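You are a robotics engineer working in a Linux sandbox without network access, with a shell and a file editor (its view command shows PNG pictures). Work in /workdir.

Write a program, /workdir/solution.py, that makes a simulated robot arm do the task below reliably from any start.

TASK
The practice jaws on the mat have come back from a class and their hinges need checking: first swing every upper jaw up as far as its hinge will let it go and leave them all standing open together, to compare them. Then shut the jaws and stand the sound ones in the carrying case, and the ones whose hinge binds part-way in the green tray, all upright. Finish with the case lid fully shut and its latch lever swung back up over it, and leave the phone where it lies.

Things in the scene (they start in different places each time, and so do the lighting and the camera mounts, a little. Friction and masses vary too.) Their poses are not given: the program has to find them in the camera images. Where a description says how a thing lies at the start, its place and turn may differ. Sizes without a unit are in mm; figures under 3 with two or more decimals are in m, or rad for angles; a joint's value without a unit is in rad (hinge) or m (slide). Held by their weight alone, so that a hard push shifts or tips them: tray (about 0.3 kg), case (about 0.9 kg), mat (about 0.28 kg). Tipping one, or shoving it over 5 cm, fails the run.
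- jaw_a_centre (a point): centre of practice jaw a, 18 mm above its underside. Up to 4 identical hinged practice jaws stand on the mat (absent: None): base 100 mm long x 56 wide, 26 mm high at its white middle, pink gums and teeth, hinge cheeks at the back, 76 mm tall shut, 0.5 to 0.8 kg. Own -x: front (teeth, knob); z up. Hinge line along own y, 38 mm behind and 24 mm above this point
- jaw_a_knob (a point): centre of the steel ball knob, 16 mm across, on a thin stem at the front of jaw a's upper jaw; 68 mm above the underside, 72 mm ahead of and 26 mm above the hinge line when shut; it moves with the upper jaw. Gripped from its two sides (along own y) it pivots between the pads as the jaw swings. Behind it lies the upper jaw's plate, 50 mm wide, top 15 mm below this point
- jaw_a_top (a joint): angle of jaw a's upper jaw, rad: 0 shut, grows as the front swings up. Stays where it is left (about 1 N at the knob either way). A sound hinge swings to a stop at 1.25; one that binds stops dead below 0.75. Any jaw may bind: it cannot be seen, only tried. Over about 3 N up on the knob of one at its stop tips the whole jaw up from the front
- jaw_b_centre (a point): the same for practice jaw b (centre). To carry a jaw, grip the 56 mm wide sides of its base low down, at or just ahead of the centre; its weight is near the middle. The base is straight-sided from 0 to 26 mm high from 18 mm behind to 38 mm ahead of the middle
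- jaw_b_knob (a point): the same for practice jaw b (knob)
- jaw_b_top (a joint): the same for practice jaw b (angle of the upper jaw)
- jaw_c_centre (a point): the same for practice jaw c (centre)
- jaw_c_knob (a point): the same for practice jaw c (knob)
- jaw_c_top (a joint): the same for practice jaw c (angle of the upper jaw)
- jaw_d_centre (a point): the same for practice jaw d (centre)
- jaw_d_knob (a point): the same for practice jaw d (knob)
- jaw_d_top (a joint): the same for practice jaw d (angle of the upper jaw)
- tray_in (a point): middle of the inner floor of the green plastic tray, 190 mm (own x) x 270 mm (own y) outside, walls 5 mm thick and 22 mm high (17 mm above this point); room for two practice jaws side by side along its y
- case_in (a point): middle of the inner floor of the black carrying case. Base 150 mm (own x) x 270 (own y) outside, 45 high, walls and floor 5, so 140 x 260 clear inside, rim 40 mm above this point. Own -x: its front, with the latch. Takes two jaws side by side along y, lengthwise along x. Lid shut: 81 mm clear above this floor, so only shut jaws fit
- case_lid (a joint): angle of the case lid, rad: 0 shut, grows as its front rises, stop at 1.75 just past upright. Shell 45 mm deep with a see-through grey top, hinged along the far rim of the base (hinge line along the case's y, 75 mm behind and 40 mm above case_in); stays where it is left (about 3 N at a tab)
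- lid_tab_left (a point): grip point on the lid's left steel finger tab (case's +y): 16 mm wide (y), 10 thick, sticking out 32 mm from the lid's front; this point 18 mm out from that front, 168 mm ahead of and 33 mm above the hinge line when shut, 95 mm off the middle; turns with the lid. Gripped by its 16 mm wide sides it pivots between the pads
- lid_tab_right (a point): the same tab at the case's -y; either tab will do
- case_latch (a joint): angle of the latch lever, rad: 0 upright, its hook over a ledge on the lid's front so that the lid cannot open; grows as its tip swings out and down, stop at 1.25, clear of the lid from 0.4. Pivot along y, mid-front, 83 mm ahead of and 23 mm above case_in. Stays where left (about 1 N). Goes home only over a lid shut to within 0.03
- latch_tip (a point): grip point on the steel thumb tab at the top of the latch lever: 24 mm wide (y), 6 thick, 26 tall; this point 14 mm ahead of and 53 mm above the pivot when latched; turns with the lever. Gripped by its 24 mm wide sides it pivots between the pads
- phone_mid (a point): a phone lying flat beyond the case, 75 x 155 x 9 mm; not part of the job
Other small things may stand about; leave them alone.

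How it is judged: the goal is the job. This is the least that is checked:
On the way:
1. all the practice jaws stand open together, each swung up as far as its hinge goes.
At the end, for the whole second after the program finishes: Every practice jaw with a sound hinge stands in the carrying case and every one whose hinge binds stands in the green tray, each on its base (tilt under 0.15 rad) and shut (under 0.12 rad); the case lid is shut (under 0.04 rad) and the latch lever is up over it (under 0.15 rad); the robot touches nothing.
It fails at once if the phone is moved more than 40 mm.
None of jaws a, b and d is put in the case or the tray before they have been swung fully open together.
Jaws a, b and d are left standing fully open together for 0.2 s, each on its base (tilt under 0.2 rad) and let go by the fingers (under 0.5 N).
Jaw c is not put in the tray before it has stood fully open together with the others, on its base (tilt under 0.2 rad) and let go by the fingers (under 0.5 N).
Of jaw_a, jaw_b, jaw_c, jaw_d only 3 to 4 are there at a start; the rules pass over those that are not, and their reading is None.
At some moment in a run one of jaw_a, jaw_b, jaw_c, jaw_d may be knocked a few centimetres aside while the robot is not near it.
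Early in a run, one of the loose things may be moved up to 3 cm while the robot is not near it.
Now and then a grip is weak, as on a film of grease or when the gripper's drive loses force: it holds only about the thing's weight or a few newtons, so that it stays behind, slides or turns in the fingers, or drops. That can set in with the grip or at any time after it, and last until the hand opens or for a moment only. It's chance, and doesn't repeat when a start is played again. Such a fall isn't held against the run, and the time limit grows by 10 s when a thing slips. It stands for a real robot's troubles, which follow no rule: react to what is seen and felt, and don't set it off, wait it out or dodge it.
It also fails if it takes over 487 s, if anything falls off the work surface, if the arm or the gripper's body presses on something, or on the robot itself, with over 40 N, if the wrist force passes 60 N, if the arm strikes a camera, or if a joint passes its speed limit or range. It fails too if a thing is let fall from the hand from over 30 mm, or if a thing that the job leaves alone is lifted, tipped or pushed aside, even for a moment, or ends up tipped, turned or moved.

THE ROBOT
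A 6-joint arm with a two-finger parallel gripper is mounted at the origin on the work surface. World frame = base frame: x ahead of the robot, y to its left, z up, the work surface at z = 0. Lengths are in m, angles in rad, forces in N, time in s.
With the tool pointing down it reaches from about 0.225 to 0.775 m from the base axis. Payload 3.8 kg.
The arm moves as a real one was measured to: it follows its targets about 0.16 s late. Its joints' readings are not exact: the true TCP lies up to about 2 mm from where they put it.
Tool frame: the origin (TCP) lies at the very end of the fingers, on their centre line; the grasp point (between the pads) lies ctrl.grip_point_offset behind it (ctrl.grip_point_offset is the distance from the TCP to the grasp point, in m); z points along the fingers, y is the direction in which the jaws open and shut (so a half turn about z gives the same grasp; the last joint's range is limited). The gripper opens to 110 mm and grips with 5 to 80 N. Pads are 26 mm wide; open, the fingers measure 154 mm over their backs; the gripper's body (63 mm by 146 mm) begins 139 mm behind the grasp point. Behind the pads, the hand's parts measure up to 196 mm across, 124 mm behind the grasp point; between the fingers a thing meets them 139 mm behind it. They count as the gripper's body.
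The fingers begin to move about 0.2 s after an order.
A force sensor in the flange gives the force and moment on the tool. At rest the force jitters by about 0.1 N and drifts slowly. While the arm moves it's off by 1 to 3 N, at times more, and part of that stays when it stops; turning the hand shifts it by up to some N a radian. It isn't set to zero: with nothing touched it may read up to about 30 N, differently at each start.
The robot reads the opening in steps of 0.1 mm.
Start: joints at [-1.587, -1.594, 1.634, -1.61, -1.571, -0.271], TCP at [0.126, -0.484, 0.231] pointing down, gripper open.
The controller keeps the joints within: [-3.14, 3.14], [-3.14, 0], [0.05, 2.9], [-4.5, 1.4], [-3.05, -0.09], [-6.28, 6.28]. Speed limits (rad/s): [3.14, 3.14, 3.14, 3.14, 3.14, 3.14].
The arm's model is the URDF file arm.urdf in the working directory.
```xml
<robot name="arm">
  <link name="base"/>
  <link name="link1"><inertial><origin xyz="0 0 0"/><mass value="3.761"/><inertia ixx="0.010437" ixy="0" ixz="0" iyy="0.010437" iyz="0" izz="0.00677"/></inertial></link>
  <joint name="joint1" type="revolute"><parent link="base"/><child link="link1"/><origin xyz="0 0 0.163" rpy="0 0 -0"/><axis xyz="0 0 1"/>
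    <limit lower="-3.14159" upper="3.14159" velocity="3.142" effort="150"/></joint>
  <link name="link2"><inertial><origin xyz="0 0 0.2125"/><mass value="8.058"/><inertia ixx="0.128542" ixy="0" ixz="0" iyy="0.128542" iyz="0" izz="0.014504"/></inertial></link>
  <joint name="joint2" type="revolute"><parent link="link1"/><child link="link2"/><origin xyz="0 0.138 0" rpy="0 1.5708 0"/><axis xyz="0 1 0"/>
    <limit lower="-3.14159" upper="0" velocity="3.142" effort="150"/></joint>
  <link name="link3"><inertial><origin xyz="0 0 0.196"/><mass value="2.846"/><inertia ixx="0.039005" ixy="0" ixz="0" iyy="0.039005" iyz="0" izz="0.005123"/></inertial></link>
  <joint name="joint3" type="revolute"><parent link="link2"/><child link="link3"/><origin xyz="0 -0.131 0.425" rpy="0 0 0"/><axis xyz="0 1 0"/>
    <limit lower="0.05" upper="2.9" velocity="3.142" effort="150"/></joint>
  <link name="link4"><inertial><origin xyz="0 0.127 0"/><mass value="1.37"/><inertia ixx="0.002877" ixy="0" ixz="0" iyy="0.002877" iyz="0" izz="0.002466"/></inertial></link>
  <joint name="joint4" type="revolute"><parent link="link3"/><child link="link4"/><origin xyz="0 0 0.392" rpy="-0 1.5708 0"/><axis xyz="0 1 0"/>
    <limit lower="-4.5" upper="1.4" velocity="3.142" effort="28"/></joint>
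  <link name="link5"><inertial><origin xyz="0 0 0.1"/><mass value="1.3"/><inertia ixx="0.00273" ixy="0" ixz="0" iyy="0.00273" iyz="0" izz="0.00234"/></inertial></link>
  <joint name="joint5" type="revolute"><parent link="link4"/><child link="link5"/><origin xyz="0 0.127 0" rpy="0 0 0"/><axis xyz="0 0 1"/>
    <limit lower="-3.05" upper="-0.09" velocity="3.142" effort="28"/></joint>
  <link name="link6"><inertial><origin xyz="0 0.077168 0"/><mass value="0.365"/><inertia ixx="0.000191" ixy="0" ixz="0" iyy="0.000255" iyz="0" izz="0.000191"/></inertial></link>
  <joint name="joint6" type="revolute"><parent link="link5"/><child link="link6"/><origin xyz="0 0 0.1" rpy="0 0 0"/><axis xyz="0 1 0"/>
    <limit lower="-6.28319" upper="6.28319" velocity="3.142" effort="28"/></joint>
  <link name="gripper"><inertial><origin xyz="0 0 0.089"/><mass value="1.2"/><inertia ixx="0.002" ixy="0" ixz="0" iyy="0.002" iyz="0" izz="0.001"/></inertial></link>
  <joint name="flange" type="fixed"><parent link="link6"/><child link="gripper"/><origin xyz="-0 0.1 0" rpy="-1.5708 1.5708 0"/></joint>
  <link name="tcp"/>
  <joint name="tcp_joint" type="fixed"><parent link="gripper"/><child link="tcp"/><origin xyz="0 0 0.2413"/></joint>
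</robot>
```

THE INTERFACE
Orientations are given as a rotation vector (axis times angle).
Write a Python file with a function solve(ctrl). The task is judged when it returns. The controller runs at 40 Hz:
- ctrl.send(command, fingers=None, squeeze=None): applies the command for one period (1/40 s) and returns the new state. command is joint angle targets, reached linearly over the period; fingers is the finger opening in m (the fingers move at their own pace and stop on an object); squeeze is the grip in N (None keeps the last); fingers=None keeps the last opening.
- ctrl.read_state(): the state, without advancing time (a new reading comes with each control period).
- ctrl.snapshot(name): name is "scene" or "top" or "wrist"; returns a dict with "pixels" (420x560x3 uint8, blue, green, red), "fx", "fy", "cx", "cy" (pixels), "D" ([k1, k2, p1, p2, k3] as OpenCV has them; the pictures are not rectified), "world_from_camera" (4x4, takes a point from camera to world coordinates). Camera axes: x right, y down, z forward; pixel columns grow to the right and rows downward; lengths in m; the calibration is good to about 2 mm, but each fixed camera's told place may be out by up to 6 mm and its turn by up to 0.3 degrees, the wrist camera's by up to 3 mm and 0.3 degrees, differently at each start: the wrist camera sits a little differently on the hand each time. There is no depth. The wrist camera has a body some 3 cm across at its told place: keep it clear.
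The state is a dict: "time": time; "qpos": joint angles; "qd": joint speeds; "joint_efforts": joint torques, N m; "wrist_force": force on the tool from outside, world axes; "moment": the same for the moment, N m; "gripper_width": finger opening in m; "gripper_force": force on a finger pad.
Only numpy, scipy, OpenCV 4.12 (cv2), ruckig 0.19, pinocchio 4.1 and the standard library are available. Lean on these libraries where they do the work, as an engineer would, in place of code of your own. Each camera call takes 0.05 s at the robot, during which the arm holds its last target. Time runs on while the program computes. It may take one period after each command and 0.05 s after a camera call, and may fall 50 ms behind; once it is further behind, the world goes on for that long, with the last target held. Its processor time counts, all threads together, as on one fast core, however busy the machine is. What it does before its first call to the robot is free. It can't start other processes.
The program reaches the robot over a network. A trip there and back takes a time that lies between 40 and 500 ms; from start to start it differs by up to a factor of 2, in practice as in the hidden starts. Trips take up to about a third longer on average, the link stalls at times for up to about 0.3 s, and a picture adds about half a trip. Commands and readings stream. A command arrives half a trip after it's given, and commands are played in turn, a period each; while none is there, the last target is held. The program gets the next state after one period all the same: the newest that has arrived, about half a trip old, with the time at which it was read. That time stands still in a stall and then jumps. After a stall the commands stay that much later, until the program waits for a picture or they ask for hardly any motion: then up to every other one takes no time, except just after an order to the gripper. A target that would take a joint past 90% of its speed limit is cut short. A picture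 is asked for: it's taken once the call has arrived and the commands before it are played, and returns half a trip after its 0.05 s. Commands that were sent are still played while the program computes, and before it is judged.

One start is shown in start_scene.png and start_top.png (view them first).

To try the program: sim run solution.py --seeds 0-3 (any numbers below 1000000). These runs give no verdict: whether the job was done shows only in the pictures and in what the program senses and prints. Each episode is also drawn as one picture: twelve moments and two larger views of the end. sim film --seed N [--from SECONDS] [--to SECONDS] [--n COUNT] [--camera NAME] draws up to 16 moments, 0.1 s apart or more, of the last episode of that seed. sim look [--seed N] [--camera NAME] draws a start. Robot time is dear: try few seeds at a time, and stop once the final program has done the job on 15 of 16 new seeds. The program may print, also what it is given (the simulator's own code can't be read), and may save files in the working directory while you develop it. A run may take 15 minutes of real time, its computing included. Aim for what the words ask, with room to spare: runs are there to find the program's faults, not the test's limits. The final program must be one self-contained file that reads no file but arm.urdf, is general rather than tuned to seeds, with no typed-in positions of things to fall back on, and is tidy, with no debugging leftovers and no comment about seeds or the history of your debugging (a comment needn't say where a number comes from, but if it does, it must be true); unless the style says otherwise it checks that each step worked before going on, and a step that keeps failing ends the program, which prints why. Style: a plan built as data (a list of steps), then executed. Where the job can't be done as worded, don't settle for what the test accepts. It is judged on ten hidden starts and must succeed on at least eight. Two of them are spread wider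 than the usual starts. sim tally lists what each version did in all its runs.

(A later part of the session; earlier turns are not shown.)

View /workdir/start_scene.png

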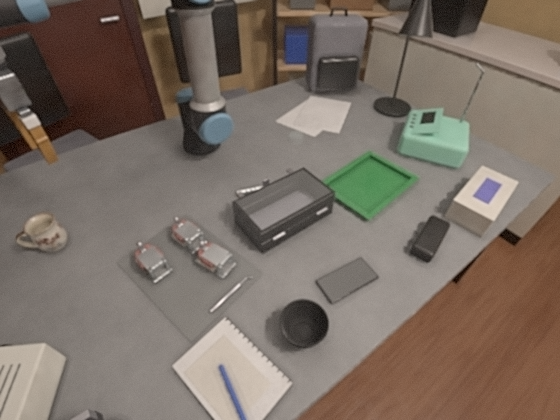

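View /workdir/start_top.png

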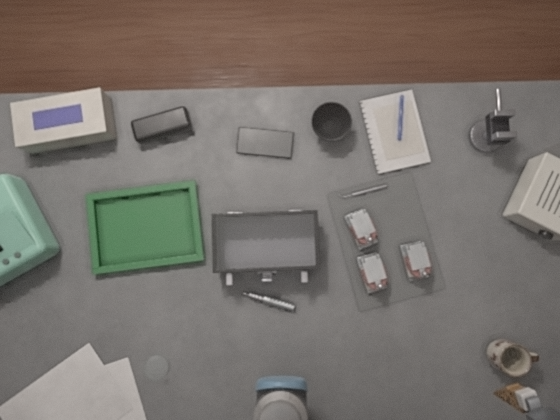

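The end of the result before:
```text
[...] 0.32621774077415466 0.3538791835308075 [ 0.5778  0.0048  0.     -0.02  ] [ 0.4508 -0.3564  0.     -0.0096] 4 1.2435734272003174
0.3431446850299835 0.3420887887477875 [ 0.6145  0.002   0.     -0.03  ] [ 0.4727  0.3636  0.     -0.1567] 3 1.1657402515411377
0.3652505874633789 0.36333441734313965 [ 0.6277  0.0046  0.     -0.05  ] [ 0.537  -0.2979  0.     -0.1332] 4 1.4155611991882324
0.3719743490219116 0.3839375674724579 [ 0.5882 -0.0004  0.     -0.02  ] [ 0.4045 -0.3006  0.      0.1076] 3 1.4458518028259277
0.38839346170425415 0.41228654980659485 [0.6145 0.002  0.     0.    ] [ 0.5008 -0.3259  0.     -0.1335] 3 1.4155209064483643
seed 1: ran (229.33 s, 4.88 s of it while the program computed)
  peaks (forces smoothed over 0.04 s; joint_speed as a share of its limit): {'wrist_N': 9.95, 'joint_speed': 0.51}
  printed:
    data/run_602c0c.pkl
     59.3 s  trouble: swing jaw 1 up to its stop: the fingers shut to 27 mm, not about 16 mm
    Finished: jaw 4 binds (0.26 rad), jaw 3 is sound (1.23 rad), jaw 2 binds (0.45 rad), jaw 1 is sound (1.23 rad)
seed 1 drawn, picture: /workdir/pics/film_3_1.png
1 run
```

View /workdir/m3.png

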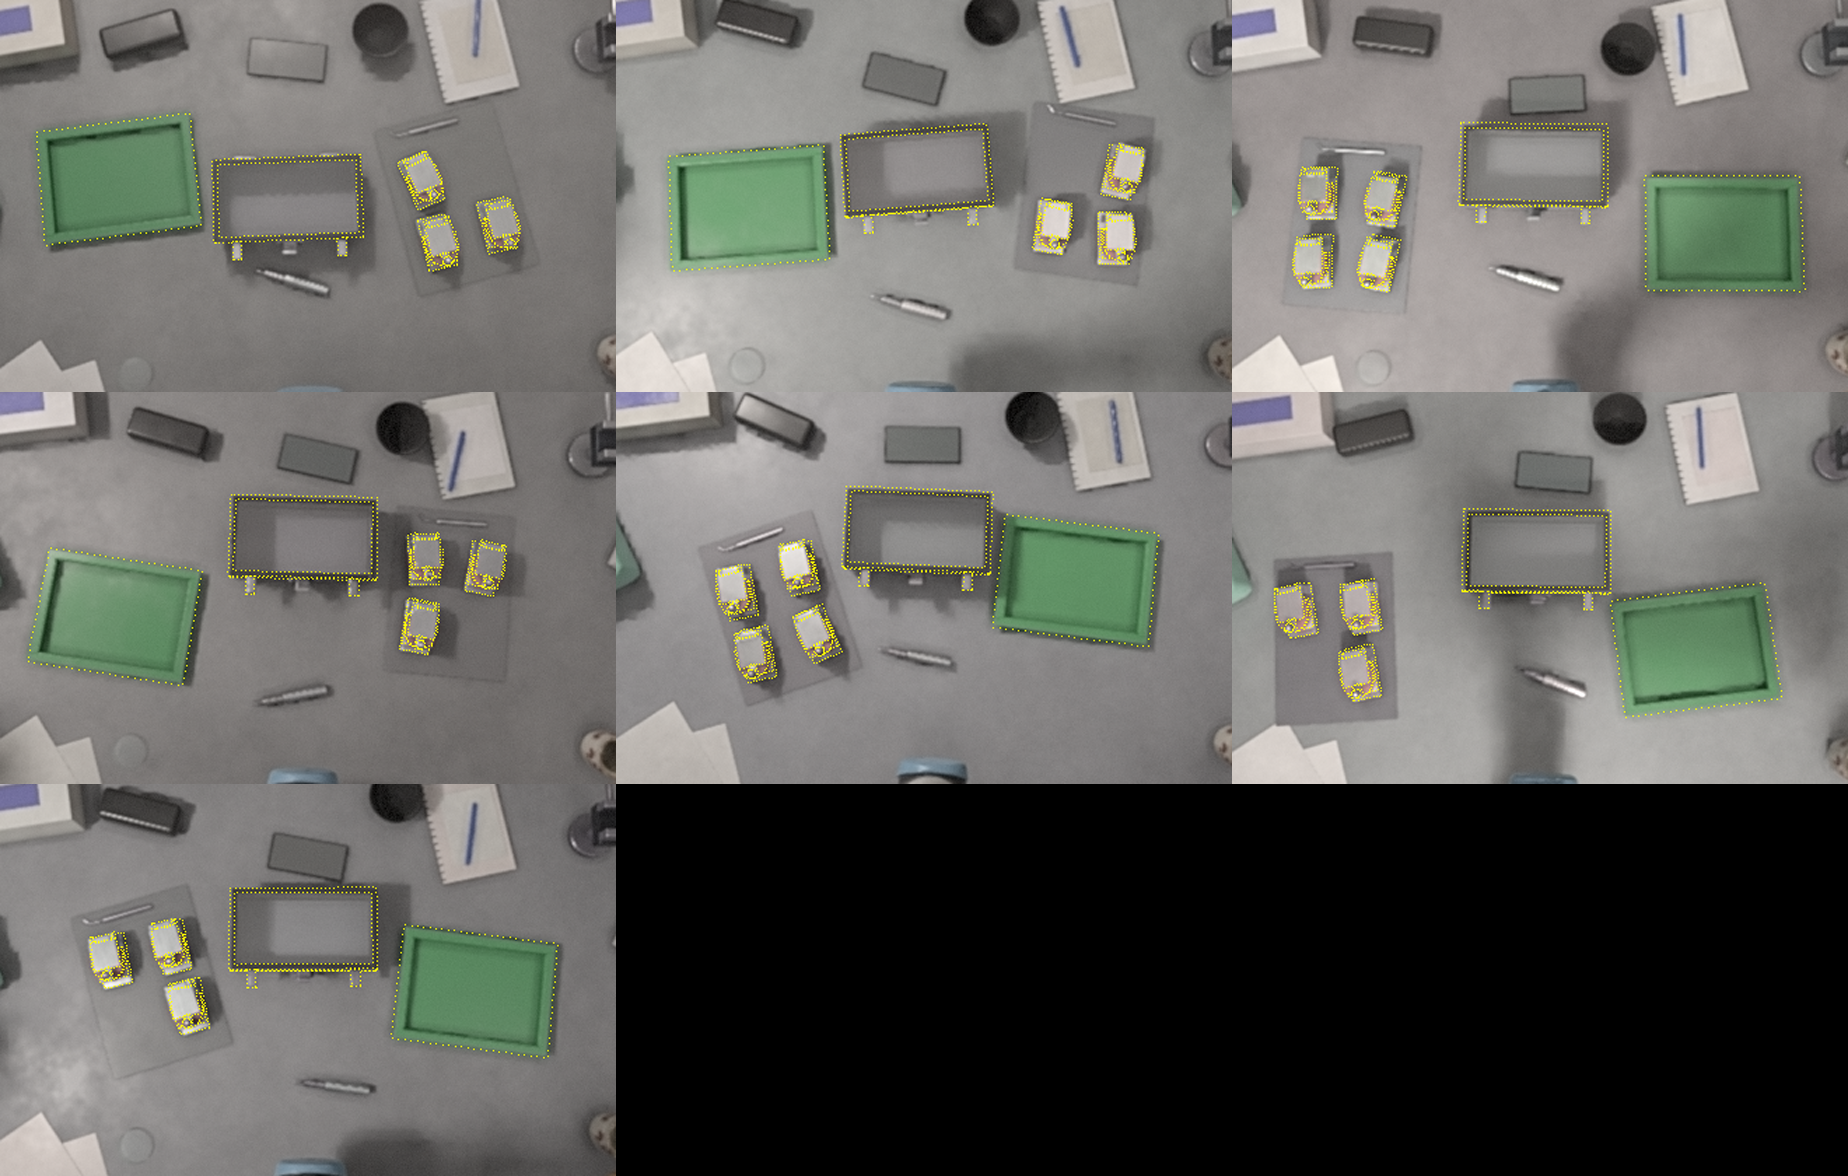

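```bash
cd /workdir; python3 dev/show.py 602c0c
```

View /workdir/m.png

View /workdir/m2.png

View /workdir/pics/film_3_1.png

```text
2.8 0.87 0.84 0.79 0.73 0.36 0.39 0.45 0.37 0.37  fit #1 CASE 0.48 [ 0.5747  0.0085  0.     -0.0381  0.      0.     -0.0109  0.    ]
2.8  match_edges 0.41#1 LEVER 0.41 [ 0.5747  0.0085  0.     -0.0381  0.      0.     -0.0109  0.025 ]
5.2 0.52 0.94 0.94 0.94  fit #2 JAW 0.54 [ 0.3966  0.3158  0.002  -0.2123  0.      0.      0.001   0.    ]
6.8 0.51 0.93 0.92 0.92  fit #3 JAW 0.55 [ 0.4038  0.4404  0.002   0.0354  0.      0.     -0.0003  0.    ]
8.6 0.49 0.93 0.93 0.93  fit #4 JAW 0.53 [ 0.5201  0.3059  0.002  -0.2032  0.      0.      0.0047  0.    ]
10.3 0.40 0.94 0.94 0.94  fit #5 JAW 0.51 [ 0.5374  0.4313  0.002  -0.0277  0.      0.      0.0409  0.    ]
10.3  survey shift [[-0.1742 -2.0549 -0.1066]
 [-0.2738 -1.9936 -0.0976]
 [-0.2853 -1.8848 -0.125 ]
 [-0.3878 -2.1066 -0.4715]
 [-0.2338 -2.1783  0.1922]] tray [ 0.4403 -0.3451  0.     -0.0237]
10.3  ##  10.8 s  done: find the case, the tray and the jaws
11.5 0.46 0.95 0.95 0.95  fit #6 JAW 0.52 [ 0.537   0.4314  0.002  -0.0281  0.      0.      0.046   0.    ]
14.7  grip 0.0129 6.0
15.7  turn (1.19, 0.16) -> True cmd 0.129 meas 0.063
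16.3  turn (np.float64(0.06959101332519603), 0.2) -> False cmd 0.070 meas 0.115
16.9  steady_resistance -0.28
19.9  turn (np.float64(0.21959101332519604), 0.05) -> True cmd 0.217 meas 0.192
21.2  let_go 1.57 at 0.217
23.1 0.45 0.94 0.94 0.94  fit #7 JAW 0.51 [ 0.5372  0.4315  0.002  -0.026   0.      0.      0.2643  0.    ]
23.1  ##  23.5 s  done: swing jaw 4 up to its stop
24.8 0.94 0.94 0.94  fit #8 JAW 0.53 [ 0.52    0.3058  0.002  -0.2046  0.      0.      0.0148  0.    ]
28.0  grip 0.0129 6.0
35.7  turn (1.19, 0.16) -> False cmd 1.190 meas 1.134
37.5  turn (1.45, 0.06) -> True cmd 1.291 meas 1.260
38.9  let_go 2.97 at 1.291
40.7 0.86 0.87 0.87  fit #9 JAW 0.46 [ 0.5205  0.3059  0.002  -0.2058  0.      0.      1.2345  0.    ]
40.7  ##  41.1 s  done: swing jaw 3 up to its stop
42.5 0.94 0.94 0.94  fit #10 JAW 0.55 [ 0.404   0.4403  0.002   0.0356  0.      0.     -0.0138  0.    ]
45.7  grip 0.0129 6.0
49.1  turn (1.19, 0.16) -> True cmd 0.529 meas 0.449
49.8  turn (np.float64(0.4568457557266643), 0.2) -> False cmd 0.457 meas 0.502
50.4  steady_resistance 2.45
51.2  let_go 2.48 at 0.457
52.9 0.88 0.93 0.93  fit #11 JAW 0.48 [0.3832 0.473  0.002  0.0015 0.     0.     0.4453 0.    ]
54.5 0.93 0.93 0.93  fit #12 JAW 0.46 [ 0.383   0.4731  0.002  -0.0078  0.      0.      0.452   0.    ]
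54.5  ##  54.9 s  done: swing jaw 2 up to its stop
56.2 0.94 0.94 0.94  fit #13 JAW 0.53 [ 0.3965  0.3157  0.002  -0.2117  0.      0.      0.0155  0.    ]
59.3  ##  59.3 s  trouble: swing jaw 1 up to its stop: the fingers shut to 27 mm, not about 16 mm
61.1 0.80 0.82 0.85  fit #14 JAW 0.45 [ 0.3832  0.3224  0.002  -0.1017  0.      0.      1.1543  0.    ]
64.2  grip 0.0129 6.0
64.8  turn (1.19, 0.16) -> False cmd 1.190 meas 1.157
66.4  turn (1.45, 0.06) -> True cmd 1.282 meas 1.253
67.8  let_go 3.27 at 1.282
69.5 0.86 0.87 0.87  fit #15 JAW 0.43 [ 0.3836  0.3222  0.002  -0.0993  0.      0.      1.2349  0.    ]
69.5  ##  70.0 s  done: swing jaw 1 up to its stop
70.7 0.86 0.87 0.87  fit #16 JAW 0.43 [ 0.384   0.3223  0.002  -0.095   0.      0.      1.2298  0.    ]
72.4 0.93 0.93 0.93  fit #17 JAW 0.46 [ 0.3831  0.4729  0.002  -0.0059  0.      0.      0.4415  0.    ]
74.2 0.87 0.88 0.88  fit #18 JAW 0.46 [ 0.5208  0.3059  0.002  -0.2038  0.      0.      1.2303  0.    ]
75.9 0.94 0.94 0.94  fit #19 JAW 0.50 [ 0.537   0.4314  0.002  -0.0235  0.      0.      0.273   0.    ]
75.9  ##  76.4 s  done: see that all jaws stand open together
77.7 0.85 0.87 0.86  fit #20 JAW 0.43 [ 0.3838  0.3219  0.002  -0.1054  0.      0.      1.2313  0.    ]
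81.0  grip 0.0129 6.0
83.4  turn (-0.045, 0.7) -> False cmd -0.045 meas 0.111
84.1  steady_resistance -8.76
84.9  let_go -8.91 at -0.045
86.7 0.93 0.93 0.93  fit #21 JAW 0.54 [ 0.3833  0.3222  0.002  -0.0987  0.      0.     -0.0099  0.    ]
86.7  ##  87.1 s  done: shut jaw 1
88.4 0.93 0.93 0.93  fit #22 JAW 0.46 [ 0.3829  0.473   0.002  -0.0109  0.      0.      0.449   0.    ]
91.6  grip 0.0129 6.0
92.9  turn (-0.045, 0.7) -> False cmd -0.045 meas 0.077
93.5  steady_resistance -9.02
94.3  let_go -9.00 at -0.045
96.1 0.94 0.94 0.94  fit #23 JAW 0.55 [ 0.3835  0.4731  0.002  -0.0113  0.      0.     -0.0203  0.    ]
96.1  ##  96.6 s  done: shut jaw 2
98.0 0.86 0.87 0.87  fit #24 JAW 0.46 [ 0.5207  0.3059  0.002  -0.2088  0.      0.      1.2334  0.    ]
101.2  grip 0.0129 6.0
103.7  turn (-0.045, 0.7) -> False cmd -0.045 meas 0.061
104.3  steady_resistance -8.54
105.0  let_go -9.04 at -0.045
106.9 0.93 0.93 0.93  fit #25 JAW 0.54 [ 0.5204  0.306   0.002  -0.211   0.      0.     -0.0047  0.    ]
106.9  ## 107.3 s  done: shut jaw 3
108.5 0.95 0.95 0.95  fit #26 JAW 0.51 [ 0.5372  0.4315  0.002  -0.0241  0.      0.      0.2592  0.    ]
111.7  grip 0.0129 6.0
112.7  turn (-0.045, 0.7) -> False cmd -0.045 meas 0.079
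113.3  steady_resistance -8.11
114.2  let_go -8.36 at -0.045
116.0 0.94 0.94 0.94  fit #27 JAW 0.52 [ 0.5371  0.4315  0.002  -0.0246  0.      0.      0.0101  0.    ]
116.0  ## 116.5 s  done: shut jaw 4
117.0 0.95 0.94 0.94  fit #28 JAW 0.53 [ 0.5371  0.4314  0.002  -0.0249  0.      0.      0.0066  0.    ]
121.1  grip 0.0544 20.0
122.0 0.32  fit #30 JAW 0.57 [ 0.5364  0.4312  0.0122 -0.0244 -0.0041  0.      0.      0.    ]
122.0  look_in_hand [-0.0007 -0.0002 -0.0018  0.0004 -0.0041  0.      0.      0.    ] w 0.0544 f 20.0
126.3 0.28  fit #31 JAW 0.52 [ 0.4364 -0.4032  0.1069 -0.0169  0.0142  0.      0.      0.    ]
126.3  look_in_hand [-0.0018  0.0006 -0.0031  0.0036  0.0142  0.      0.      0.    ] w 0.0544 f 20.0
131.5 0.74 0.74 0.74 0.72  fit #32 JAW 0.55 [ 0.4379 -0.4035  0.005  -0.0183  0.      0.     -0.0267  0.    ]
131.5  ## 132.1 s  done: stand jaw 4 in the tray
134.8 0.94 0.94 0.94  fit #33 JAW 0.54 [ 0.3832  0.473   0.002  -0.0087  0.      0.     -0.0016  0.    ]
138.8  grip 0.0544 20.0
139.7 0.32  fit #35 JAW 0.57 [ 0.3822  0.4726  0.0107 -0.0077  0.0031  0.      0.      0.    ]
139.7  look_in_hand [-0.001  -0.0004 -0.0033  0.001   0.0031  0.      0.      0.    ] w 0.0544 f 20.0
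143.8 0.27  fit #36 JAW 0.52 [ 0.4385 -0.2869  0.1073 -0.0191  0.019   0.      0.      0.    ]
143.8  look_in_hand [-0.0021  0.0005 -0.0027  0.0014  0.019   0.      0.      0.    ] w 0.0544 f 20.0
149.1 0.77 0.77 0.77 0.75  fit #37 JAW 0.54 [ 0.4398 -0.2873  0.005  -0.018   0.      0.     -0.0051  0.    ]
149.1  ## 149.5 s  done: stand jaw 2 in the tray
151.6 0.41 0.40  fit #38 CASE 0.50 [ 0.5742  0.0086  0.     -0.038   0.      0.     -0.0041  0.025 ]
151.6  match_edges 0.44#38 LEVER 0.44 [ 0.5742  0.0086  0.     -0.038   0.      0.     -0.0041  0.    ]
155.1  grip 0.0219 6.0
156.7  turn (0.75, 0.8) -> False cmd 0.750 meas 0.633
157.5  let_go 2.26 at 0.750
159.6 0.39 0.40  fit #39 CASE 0.48 [ 0.5745  0.0087  0.     -0.0391  0.      0.     -0.0087  0.    ]
159.6  match_edges 0.34#39 LEVER 0.34 [ 0.5745  0.0087  0.     -0.0391  0.      0.     -0.0087  0.675 ]
159.6  ## 160.1 s  done: open the latch
160.9 0.41 0.41  fit #40 CASE 0.50 [ 0.5745  0.0088  0.     -0.0402  0.      0.     -0.0088  0.675 ]
160.9  match_edges 0.34#40 LEVER 0.34 [ 0.5745  0.0088  0.     -0.0402  0.      0.     -0.0088  0.725 ]
164.4  grip 0.0147 6.0
168.4  turn (1.7, 0.5) -> False cmd 1.700 meas 1.623
169.2  let_go 1.26 at 1.700
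171.0 0.40 0.42  fit #41 CASE 0.56 [ 0.5746  0.009   0.     -0.04    0.      0.      1.684   0.725 ]
171.0  ## 171.5 s  done: open the lid
173.8 0.94 0.94 0.94  fit #42 JAW 0.53 [ 0.5201  0.3059  0.002  -0.2105  0.      0.      0.008   0.    ]
177.4  grip 0.0544 20.0
178.2 0.32  fit #43 JAW 0.55 [ 0.5192  0.3057  0.0124 -0.2066 -0.0008  0.      0.      0.    ]
178.2  look_in_hand [-0.0009 -0.0002 -0.0016  0.0039 -0.0008  0.      0.      0.    ] w 0.0544 f 20.0
181.1 0.28  fit #44 JAW 0.50 [ 0.5723 -0.0487  0.0644 -0.0349 -0.0125  0.      0.      0.    ]
181.1  look_in_hand [ 0.      0.0003 -0.0006  0.0051 -0.0125  0.      0.      0.    ] w 0.0544 f 20.0
186.8 0.92 0.92 0.92  fit #45 JAW 0.54 [ 0.5716 -0.0492  0.005  -0.0378  0.      0.     -0.0047  0.    ]
186.8  ## 187.2 s  done: stand jaw 3 in the case
190.4 0.94 0.94 0.94  fit #46 JAW 0.53 [ 0.3833  0.3222  0.002  -0.0984  0.      0.      0.0032  0.    ]
193.9  grip 0.0544 20.0
194.8 0.29  fit #47 JAW 0.53 [ 0.3821  0.3219  0.0106 -0.0962 -0.0011  0.      0.      0.    ]
194.8  look_in_hand [-0.0011 -0.0003 -0.0034  0.0022 -0.0011  0.      0.      0.    ] w 0.0544 f 20.0
197.5 0.27  fit #48 JAW 0.49 [ 0.5768  0.0672  0.0642 -0.0359 -0.0126  0.      0.      0.    ]
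197.5  look_in_hand [-0.0001  0.0002 -0.0008  0.0041 -0.0126  0.      0.      0.    ] w 0.0544 f 20.0
203.2 0.93 0.93 0.93  fit #49 JAW 0.54 [ 0.5761  0.0667  0.005  -0.0433  0.      0.     -0.0153  0.    ]
203.2  ## 203.7 s  done: stand jaw 1 in the case
205.7 0.44 0.40  fit #50 CASE 0.55 [ 0.5746  0.0093  0.     -0.0429  0.      0.      1.6882  0.725 ]
209.1  grip 0.0146 6.0
213.2  turn (-0.018, 0.5) -> False cmd -0.018 meas 0.065
213.8  steady_resistance -6.05
214.6  let_go -5.63 at -0.018
216.8 0.40 0.40  fit #51 CASE 0.49 [ 0.5739  0.0088  0.     -0.0444  0.      0.      0.0006  0.725 ]
216.8  match_edges 0.34#51 LEVER 0.34 [ 0.5739  0.0088  0.     -0.0444  0.      0.      0.0006  0.675 ]
216.8  ## 217.2 s  done: shut the lid
218.1 0.39 0.39  fit #52 CASE 0.49 [ 0.5776  0.0087  0.     -0.0443  0.      0.     -0.053   0.675 ]
218.1  match_edges 0.34#52 LEVER 0.34 [ 0.5776  0.0087  0.     -0.0443  0.      0.     -0.053   0.775 ]
221.6  grip 0.0224 6.0
223.4  turn (-0.06, 0.7) -> False cmd -0.060 meas 0.059
224.0  steady_resistance -9.06
224.8  let_go -9.11 at -0.060
227.0 0.41 0.39  fit #53 CASE 0.49 [ 0.5746  0.0088  0.     -0.049   0.      0.     -0.0128  0.775 ]
227.0  match_edges 0.45#53 LEVER 0.45 [ 0.5746  0.0088  0.     -0.049   0.      0.     -0.0128  0.025 ]
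227.0  ## 227.4 s  done: swing the latch up
227.8  ## 227.8 s  done: withdraw the hand
227.8  ## Finished: jaw 4 binds (0.26 rad), jaw 3 is sound (1.23 rad), jaw 2 binds (0.45 rad), jaw 1 is sound (1.23 rad)
```

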